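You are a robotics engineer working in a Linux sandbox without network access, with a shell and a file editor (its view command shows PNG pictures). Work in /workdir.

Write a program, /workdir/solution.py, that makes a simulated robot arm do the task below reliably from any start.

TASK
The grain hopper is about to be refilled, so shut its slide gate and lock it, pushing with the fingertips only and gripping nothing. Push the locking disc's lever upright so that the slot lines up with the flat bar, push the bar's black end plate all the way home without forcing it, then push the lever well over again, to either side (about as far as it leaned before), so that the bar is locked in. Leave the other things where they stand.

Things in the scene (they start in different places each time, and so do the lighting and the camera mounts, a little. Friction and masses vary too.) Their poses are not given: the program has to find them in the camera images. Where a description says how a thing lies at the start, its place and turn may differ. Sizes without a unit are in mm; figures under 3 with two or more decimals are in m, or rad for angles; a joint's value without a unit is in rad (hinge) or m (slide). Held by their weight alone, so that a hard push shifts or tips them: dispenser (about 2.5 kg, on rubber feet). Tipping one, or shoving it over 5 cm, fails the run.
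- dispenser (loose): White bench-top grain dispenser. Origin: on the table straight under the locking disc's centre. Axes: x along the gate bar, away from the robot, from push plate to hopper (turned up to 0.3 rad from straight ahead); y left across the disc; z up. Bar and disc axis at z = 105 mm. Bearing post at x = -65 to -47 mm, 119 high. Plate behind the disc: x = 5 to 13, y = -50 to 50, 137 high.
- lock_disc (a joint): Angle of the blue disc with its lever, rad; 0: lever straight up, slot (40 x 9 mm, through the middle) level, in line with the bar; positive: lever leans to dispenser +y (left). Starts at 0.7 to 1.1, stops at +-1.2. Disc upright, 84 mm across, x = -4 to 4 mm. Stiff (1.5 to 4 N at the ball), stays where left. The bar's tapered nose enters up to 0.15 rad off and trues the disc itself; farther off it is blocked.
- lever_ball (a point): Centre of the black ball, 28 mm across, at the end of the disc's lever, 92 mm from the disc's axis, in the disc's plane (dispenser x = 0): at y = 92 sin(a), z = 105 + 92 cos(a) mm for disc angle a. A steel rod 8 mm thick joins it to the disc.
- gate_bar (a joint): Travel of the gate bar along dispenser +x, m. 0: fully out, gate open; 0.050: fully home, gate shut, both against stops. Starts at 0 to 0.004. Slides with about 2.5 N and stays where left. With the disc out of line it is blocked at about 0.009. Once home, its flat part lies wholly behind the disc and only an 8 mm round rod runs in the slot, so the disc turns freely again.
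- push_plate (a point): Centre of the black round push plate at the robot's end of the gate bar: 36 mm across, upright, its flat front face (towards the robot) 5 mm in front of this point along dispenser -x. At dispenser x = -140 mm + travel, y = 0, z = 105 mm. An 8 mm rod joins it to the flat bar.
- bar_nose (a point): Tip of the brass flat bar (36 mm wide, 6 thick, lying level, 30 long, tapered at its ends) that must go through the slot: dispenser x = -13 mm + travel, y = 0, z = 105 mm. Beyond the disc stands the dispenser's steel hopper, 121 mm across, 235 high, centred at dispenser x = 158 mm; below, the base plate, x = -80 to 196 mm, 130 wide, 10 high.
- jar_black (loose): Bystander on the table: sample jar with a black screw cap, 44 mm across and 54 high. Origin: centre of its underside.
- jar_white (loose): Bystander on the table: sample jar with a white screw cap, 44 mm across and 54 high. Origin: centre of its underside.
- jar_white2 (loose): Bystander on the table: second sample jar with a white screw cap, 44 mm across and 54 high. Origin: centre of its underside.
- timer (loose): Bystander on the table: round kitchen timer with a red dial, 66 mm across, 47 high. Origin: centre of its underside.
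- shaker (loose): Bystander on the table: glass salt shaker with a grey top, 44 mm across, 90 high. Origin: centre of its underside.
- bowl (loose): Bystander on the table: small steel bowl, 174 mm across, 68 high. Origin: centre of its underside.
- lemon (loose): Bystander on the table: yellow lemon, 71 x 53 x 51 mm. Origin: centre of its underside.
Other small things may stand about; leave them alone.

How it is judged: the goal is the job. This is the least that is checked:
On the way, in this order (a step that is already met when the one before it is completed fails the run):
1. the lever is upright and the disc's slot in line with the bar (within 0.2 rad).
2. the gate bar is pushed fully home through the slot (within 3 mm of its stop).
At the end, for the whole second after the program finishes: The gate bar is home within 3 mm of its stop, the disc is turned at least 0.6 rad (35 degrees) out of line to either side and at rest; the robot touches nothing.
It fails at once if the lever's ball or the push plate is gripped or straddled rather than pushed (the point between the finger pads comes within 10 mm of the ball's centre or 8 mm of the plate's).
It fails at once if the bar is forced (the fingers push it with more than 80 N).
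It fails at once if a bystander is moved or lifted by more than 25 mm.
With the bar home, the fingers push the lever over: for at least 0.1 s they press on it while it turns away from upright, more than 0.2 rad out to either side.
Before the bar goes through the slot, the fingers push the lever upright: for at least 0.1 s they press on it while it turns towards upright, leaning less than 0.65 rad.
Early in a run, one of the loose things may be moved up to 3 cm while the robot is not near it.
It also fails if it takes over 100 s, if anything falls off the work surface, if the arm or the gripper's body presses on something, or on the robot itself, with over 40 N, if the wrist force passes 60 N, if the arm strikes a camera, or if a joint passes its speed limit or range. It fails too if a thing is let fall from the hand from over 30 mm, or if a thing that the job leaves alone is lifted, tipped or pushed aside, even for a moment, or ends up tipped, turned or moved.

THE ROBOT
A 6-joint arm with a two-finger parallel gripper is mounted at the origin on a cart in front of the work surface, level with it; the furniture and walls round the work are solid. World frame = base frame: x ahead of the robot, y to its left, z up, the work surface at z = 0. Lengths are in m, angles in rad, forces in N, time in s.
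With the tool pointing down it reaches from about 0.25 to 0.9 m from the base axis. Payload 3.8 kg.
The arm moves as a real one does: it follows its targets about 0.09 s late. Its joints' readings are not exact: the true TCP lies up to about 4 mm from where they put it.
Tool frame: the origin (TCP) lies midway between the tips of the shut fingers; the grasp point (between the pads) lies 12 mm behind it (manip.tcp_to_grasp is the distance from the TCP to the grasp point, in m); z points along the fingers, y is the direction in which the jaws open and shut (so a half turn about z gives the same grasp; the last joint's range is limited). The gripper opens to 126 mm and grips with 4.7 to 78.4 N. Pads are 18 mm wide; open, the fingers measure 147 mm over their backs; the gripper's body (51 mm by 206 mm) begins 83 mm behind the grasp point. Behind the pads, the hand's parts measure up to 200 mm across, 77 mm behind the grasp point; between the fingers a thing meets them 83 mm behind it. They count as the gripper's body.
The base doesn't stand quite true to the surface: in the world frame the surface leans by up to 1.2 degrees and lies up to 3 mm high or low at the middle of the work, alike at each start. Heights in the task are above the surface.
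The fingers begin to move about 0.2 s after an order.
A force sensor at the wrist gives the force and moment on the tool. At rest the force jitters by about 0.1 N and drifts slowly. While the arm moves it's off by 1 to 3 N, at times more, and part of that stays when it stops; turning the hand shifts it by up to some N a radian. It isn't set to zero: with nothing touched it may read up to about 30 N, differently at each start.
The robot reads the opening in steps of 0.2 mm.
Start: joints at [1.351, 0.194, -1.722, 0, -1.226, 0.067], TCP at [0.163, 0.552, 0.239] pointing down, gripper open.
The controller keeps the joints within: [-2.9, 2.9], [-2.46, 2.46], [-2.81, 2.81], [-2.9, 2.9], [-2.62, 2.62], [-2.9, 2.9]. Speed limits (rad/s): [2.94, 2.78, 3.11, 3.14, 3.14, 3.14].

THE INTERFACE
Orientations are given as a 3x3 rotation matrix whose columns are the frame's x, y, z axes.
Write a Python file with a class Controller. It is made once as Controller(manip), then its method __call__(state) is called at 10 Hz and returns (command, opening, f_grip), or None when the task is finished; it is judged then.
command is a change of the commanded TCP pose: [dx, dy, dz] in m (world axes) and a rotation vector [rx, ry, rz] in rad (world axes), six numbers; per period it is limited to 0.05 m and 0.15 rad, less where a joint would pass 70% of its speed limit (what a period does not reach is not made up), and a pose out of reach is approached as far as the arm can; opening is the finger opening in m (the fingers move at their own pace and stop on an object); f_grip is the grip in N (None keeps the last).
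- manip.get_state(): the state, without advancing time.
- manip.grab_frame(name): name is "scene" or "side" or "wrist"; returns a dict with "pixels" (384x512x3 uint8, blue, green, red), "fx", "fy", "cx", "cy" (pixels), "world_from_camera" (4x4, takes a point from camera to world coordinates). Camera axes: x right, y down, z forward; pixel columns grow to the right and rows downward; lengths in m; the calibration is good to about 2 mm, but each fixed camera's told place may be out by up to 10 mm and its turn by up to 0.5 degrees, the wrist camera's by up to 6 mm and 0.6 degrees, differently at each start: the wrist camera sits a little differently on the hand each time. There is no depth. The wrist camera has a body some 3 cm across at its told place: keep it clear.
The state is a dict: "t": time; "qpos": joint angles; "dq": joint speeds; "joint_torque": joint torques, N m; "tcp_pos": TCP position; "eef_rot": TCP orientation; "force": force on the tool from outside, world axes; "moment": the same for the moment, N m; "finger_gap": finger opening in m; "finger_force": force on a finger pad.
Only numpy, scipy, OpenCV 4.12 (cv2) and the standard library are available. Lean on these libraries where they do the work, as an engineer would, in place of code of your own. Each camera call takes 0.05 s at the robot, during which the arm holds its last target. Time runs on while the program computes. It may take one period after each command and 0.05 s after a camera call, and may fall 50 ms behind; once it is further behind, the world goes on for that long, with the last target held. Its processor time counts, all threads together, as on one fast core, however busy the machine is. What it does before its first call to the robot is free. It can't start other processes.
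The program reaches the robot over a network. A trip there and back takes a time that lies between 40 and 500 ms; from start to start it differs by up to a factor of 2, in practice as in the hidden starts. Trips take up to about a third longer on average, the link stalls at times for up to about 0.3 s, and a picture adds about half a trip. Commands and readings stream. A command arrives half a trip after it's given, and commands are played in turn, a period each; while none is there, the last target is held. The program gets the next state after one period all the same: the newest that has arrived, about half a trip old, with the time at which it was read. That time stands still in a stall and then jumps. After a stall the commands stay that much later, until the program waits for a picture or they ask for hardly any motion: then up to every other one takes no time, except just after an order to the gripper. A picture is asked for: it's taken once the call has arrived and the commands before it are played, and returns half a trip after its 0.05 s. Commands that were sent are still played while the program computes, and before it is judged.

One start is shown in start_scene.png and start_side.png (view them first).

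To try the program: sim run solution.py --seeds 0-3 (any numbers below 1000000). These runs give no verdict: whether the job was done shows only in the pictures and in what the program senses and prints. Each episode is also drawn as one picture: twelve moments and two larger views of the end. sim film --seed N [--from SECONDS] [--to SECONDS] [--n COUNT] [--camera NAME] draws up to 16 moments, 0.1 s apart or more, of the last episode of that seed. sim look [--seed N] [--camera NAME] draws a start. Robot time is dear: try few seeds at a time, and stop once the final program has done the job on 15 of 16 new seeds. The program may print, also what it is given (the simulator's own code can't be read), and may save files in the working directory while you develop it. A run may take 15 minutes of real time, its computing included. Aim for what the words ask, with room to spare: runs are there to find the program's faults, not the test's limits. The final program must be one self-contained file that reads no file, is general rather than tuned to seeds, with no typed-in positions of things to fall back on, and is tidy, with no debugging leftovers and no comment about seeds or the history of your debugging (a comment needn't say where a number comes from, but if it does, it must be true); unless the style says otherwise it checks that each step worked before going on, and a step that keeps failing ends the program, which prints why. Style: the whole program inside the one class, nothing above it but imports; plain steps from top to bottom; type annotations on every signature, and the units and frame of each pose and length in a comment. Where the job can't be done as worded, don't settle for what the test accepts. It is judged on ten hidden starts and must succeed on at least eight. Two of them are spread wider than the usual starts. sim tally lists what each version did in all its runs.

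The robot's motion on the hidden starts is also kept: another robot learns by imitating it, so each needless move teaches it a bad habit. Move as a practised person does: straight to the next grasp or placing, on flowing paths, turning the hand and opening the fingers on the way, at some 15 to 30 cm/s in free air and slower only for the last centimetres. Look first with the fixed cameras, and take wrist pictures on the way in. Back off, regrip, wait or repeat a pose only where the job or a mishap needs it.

View /workdir/start_scene.png

View /workdir/start_side.png

```bash
cd /workdir; ls -la; sim --help; sim run --help; sim look --help; sim film --help; nproc; python3 -V
```

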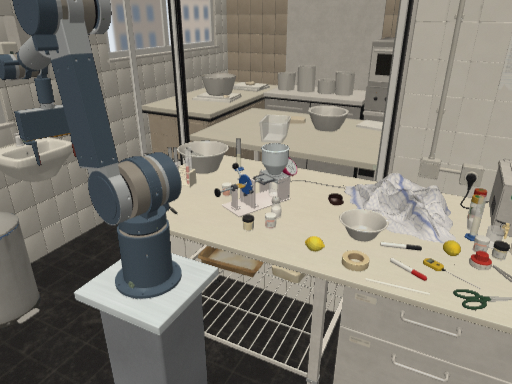

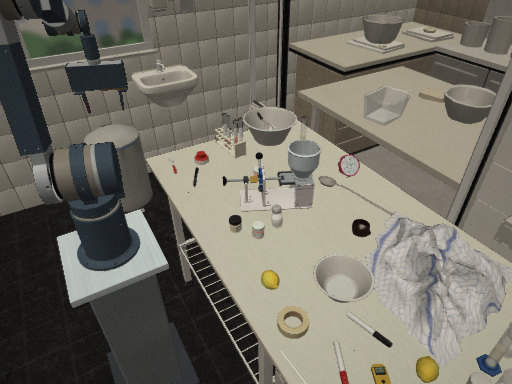

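```text
total 636
drwxr-xr-x  3 agent agent   4096 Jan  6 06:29 .
drwxr-xr-x 23 root  root    4096 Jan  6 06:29 ..
drwxr-xr-x  2 agent agent   4096 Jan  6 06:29 pics
-rw-r--r--  1 agent agent 297471 Jan  1  1970 start_scene.png
-rw-r--r--  1 agent agent 339814 Jan  1  1970 start_side.png
usage: sim [-h] {run,look,film,tally} ...

positional arguments:
  {run,look,film,tally}

options:
  -h, --help            show this help message and exit
usage: sim run [-h] [--seeds SEEDS] [--film] program

positional arguments:
  program

options:
  -h, --help     show this help message and exit
  --seeds SEEDS
  --film
usage: sim look [-h] [--seed SEED] [--camera CAMERA]

options:
  -h, --help       show this help message and exit
  --seed SEED
  --camera CAMERA
usage: sim film [-h] [--seed SEED] [--from START] [--to STOP] [--n N]
                [--camera CAMERA]

options:
  -h, --help       show this help message and exit
  --seed SEED
  --from START
  --to STOP
  --n N
  --camera CAMERA
4
Python 3.13.15
```

```bash
cd /workdir; for s in 0 1 2 3; do for c in scene side wrist; do sim look --seed $s --camera $c; done; done; ls pics; python3 -c "import cv2,scipy,numpy;print(cv2.__version__,scipy.__version__,numpy.__version__)"; sim tally
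```

```text
picture: /workdir/pics/look_1.png
picture: /workdir/pics/look_2.png
picture: /workdir/pics/look_3.png
picture: /workdir/pics/look_4.png
picture: /workdir/pics/look_5.png
picture: /workdir/pics/look_6.png
picture: /workdir/pics/look_7.png
picture: /workdir/pics/look_8.png
picture: /workdir/pics/look_9.png
picture: /workdir/pics/look_10.png
picture: /workdir/pics/look_11.png
picture: /workdir/pics/look_12.png
look_1.png
look_10.png
look_11.png
look_12.png
look_2.png
look_3.png
look_4.png
look_5.png
look_6.png
look_7.png
look_8.png
look_9.png
4.12.0 1.16.1 2.3.5
no runs yet
```

```bash
cd /workdir; python3 -c "
import cv2,numpy as np
I=[cv2.imread(f'pics/look_{i}.png') for i in range(1,13)]
print([i.shape for i in I])
cv2.imwrite('m.png',np.vstack([np.hstack(I[3*k:3*k+3]) for k in range(4)]))"
```

View /workdir/m.png

```text
[(384, 512, 3), (384, 512, 3), (384, 512, 3), (384, 512, 3), (384, 512, 3), (384, 512, 3), (384, 512, 3), (384, 512, 3), (384, 512, 3), (384, 512, 3), (384, 512, 3), (384, 512, 3)]
```

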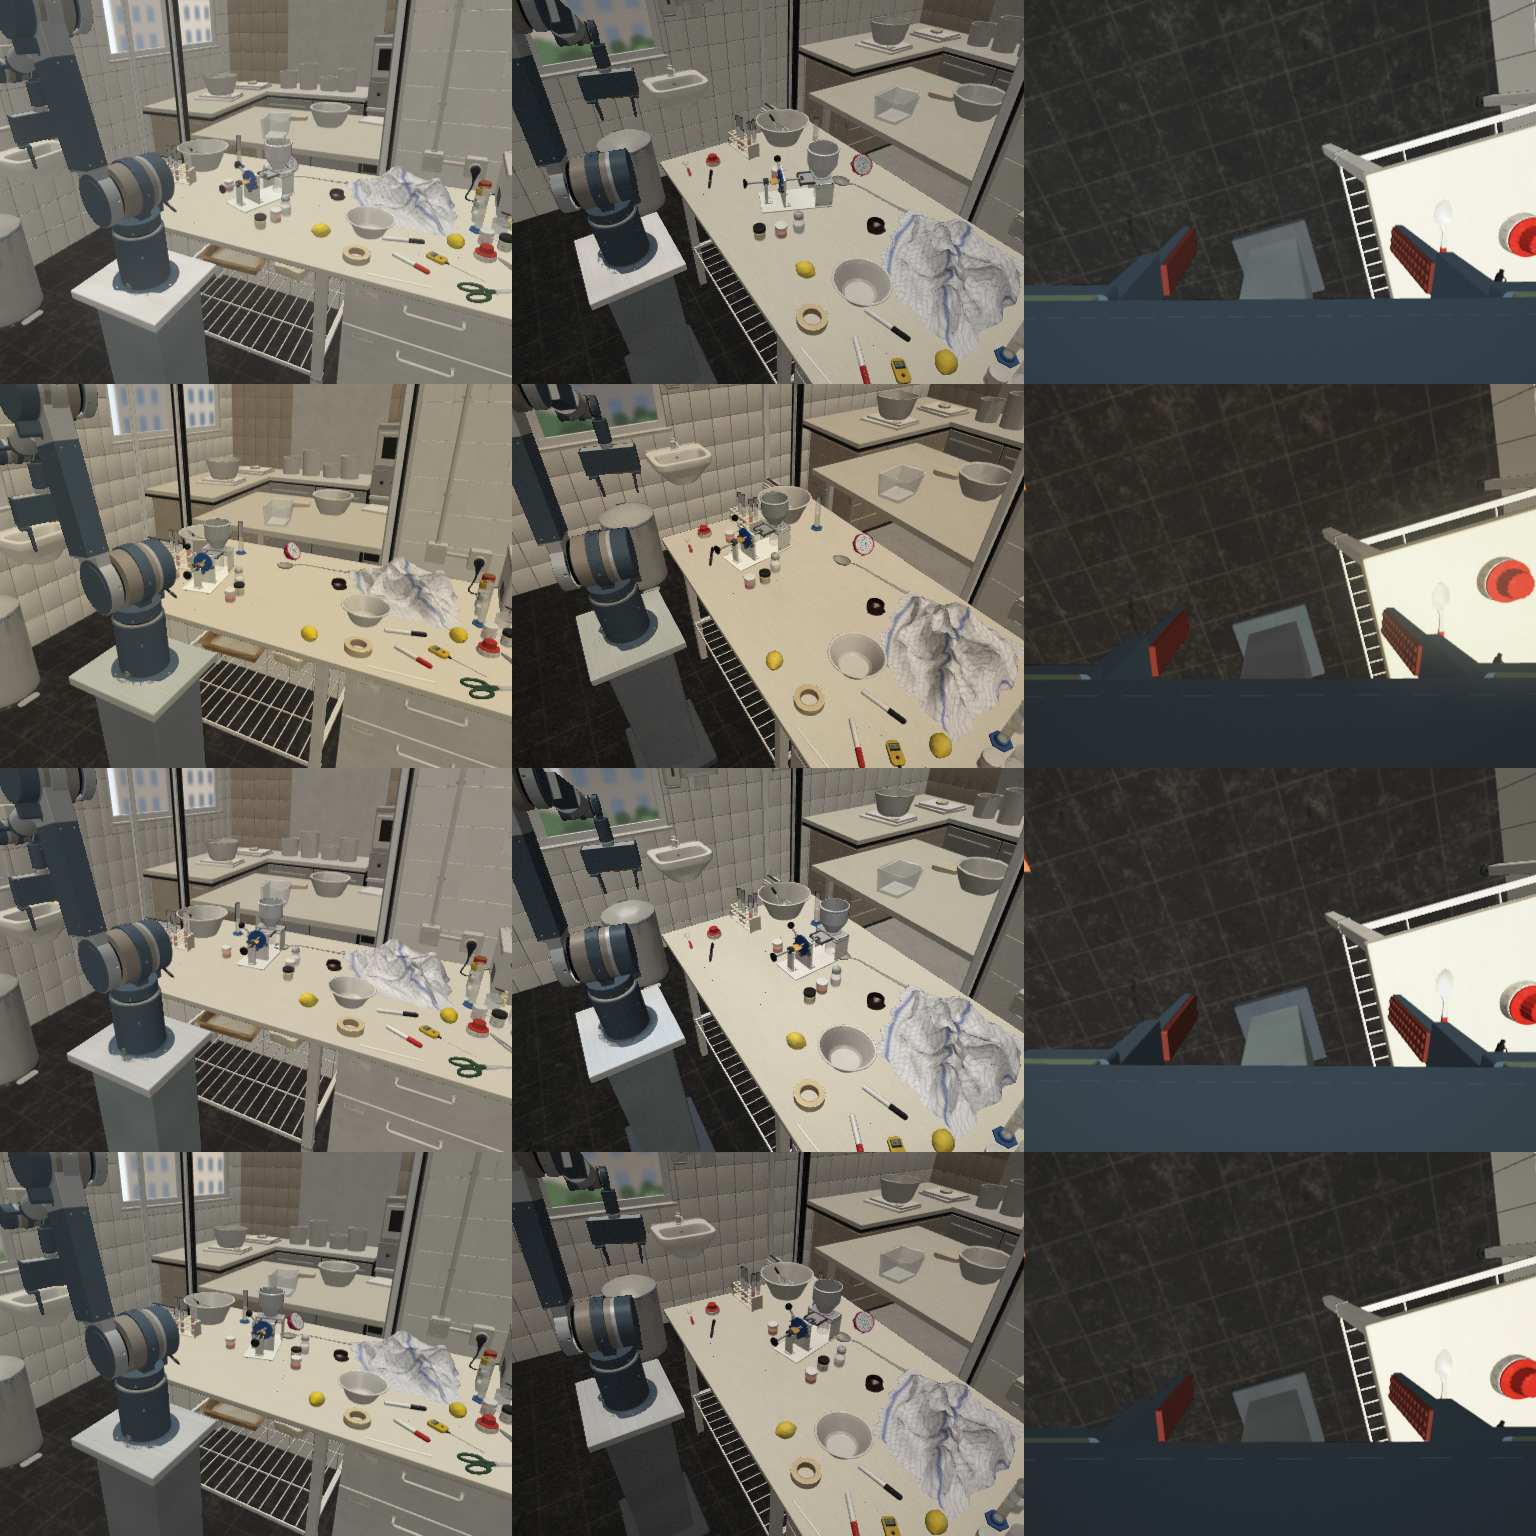

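```bash
cd /workdir; mkdir -p data; cat > probe0.py <<'E'
import numpy as np, pickle, time, os
class Controller:
    def __init__(s,m): s.m=m
    def __call__(s,st):
        d={n:s.m.grab_frame(n) for n in ("scene","side","wrist")}
        d['state']=st
        k=len([f for f in os.listdir('/workdir/data') if f.startswith('start')])
        pickle.dump(d,open(f'/workdir/data/start_{time.time_ns()}.pkl','wb'))
        np.set_printoptions(precision=4,suppress=True)
        print(st, s.m.get_state()['t'], s.m.tcp_to_grasp, [a for a in dir(s.m) if a[0]!='_'])
        for n in ("scene","side","wrist"): print(n,{k:v for k,v in d[n].items() if k!='pixels'})
        return None
E
time sim run probe0.py --seeds 0-1; ls data pics
```

```text
seed 0: ran (2.43 s)
  peaks (forces smoothed over 0.04 s; joint_speed as a share of its limit): {'wrist_N': 0.02, 'joint_speed': 0.0}
  printed:
    {'t': 0.0, 'qpos': array([ 1.3512,  0.1942, -1.7238,  0.0001, -1.2257,  0.0672]), 'dq': array([ 0.0007, -0.0004, -0.0014, -0.0006, -0.0009, -0.0001]), 'joint_torque': array([ -0.6137, -33.9708,  23.5199,  -0.9464,  -0.0006,   0.012 ]), 'tcp_pos': array([0.1625, 0.5508, 0.2374]), 'eef_rot': array([[ 0.2829,  0.9592, -0.0005],
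           [ 0.9592, -0.2829, -0.002 ],
           [-0.0021,  0.0001, -1.    ]]), 'force': array([  3.6912,   7.0111, -11.7383]), 'moment': array([ 0.1811, -0.224 , -0.0761]), 'finger_force': 0.0, 'finger_gap': 0.12606299999999998} 1.0167 0.0115 ['Unreachable', 'get_state', 'grab_frame', 'tcp_to_grasp']
    scene {'fx': 390.6619999854388, 'fy': 390.6619999854388, 'cx': 252.43008982853615, 'cy': 185.74312354816396, 'world_from_camera': array([[ 0.4556, -0.3886,  0.8009, -0.7041],
           [-0.8895, -0.1631,  0.4268, -0.7596],
           [-0.0352, -0.9068, -0.42  ,  0.7575],
           [ 0.    ,  0.    ,  0.    ,  1.    ]])}
    side {'fx': 366.34565640651294, 'fy': 366.34565640651294, 'cx': 260.39994213765164, 'cy': 188.42179977539104, 'world_from_camera': array([[ 0.8521, -0.3397,  0.3981, -0.0079],
           [-0.5222, -0.5015,  0.6898, -1.008 ],
           [-0.0347, -0.7957, -0.6047,  0.9125],
           [ 0.    ,  0.    ,  0.    ,  1.    ]])}
    wrist {'fx': 292.36608121245854, 'fy': 292.36608121245854, 'cx': 257.2266817872714, 'cy': 190.8886544965912, 'world_from_camera': array([[ 0.959 , -0.2742, -0.0712,  0.1785],
           [-0.2833, -0.9284, -0.2404,  0.6235],
           [-0.0002,  0.2507, -0.9681,  0.4163],
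           [ 0.    ,  0.    ,  0.    ,  1.    ]])}
seed 1: ran (2.28 s)
  peaks (forces smoothed over 0.04 s; joint_speed as a share of its limit): {'wrist_N': 0.02, 'joint_speed': 0.0}
  printed:
    {'t': 0.0, 'qpos': array([ 1.3512,  0.1942, -1.7238,  0.0001, -1.2257,  0.0672]), 'dq': array([-0.0003,  0.0003, -0.0012, -0.0001,  0.002 ,  0.0012]), 'joint_torque': array([ -0.6072, -34.0101,  23.5347,  -0.942 ,   0.0326,   0.0279]), 'tcp_pos': array([0.1625, 0.5507, 0.2374]), 'eef_rot': array([[ 0.2829,  0.9592, -0.0005],
           [ 0.9591, -0.2829, -0.0021],
           [-0.0021,  0.0001, -1.    ]]), 'force': array([ 1.021 , -6.7434, -3.0285]), 'moment': array([-0.0706,  0.0269, -0.0728]), 'finger_force': 0.0, 'finger_gap': 0.12606299999999998} 0.8583 0.0115 ['Unreachable', 'get_state', 'grab_frame', 'tcp_to_grasp']
    scene {'fx': 390.6619999854388, 'fy': 390.6619999854388, 'cx': 252.43008982853615, 'cy': 185.74312354816396, 'world_from_camera': array([[ 0.4691, -0.3709,  0.8014, -0.6862],
           [-0.8831, -0.1889,  0.4295, -0.7401],
           [-0.008 , -0.9092, -0.4162,  0.7559],
           [ 0.    ,  0.    ,  0.    ,  1.    ]])}
    side {'fx': 366.34565640651294, 'fy': 366.34565640651294, 'cx': 260.39994213765164, 'cy': 188.42179977539104, 'world_from_camera': array([[ 0.8591, -0.3374,  0.3848,  0.0103],
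           [-0.5113, -0.5346,  0.6729, -1.0033],
           [-0.0213, -0.7748, -0.6318,  0.9358],
           [ 0.    ,  0.    ,  0.    ,  1.    ]])}
    wrist {'fx': 292.36608121245854, 'fy': 292.36608121245854, 'cx': 257.2266817872714, 'cy': 190.8886544965912, 'world_from_camera': array([[ 0.959 , -0.2742, -0.0712,  0.1785],
           [-0.2833, -0.9284, -0.2404,  0.6235],
           [-0.0002,  0.2507, -0.9681,  0.4163],
           [ 0.    ,  0.    ,  0.    ,  1.    ]])}
2 run
data:
start_1799217079415450125.pkl
start_1799217079771460776.pkl

pics:
look_1.png
look_10.png
look_11.png
look_12.png
look_2.png
look_3.png
look_4.png
look_5.png
look_6.png
look_7.png
look_8.png
look_9.png

real	0m14.156s
user	0m0.046s
sys	0m0.025s
```

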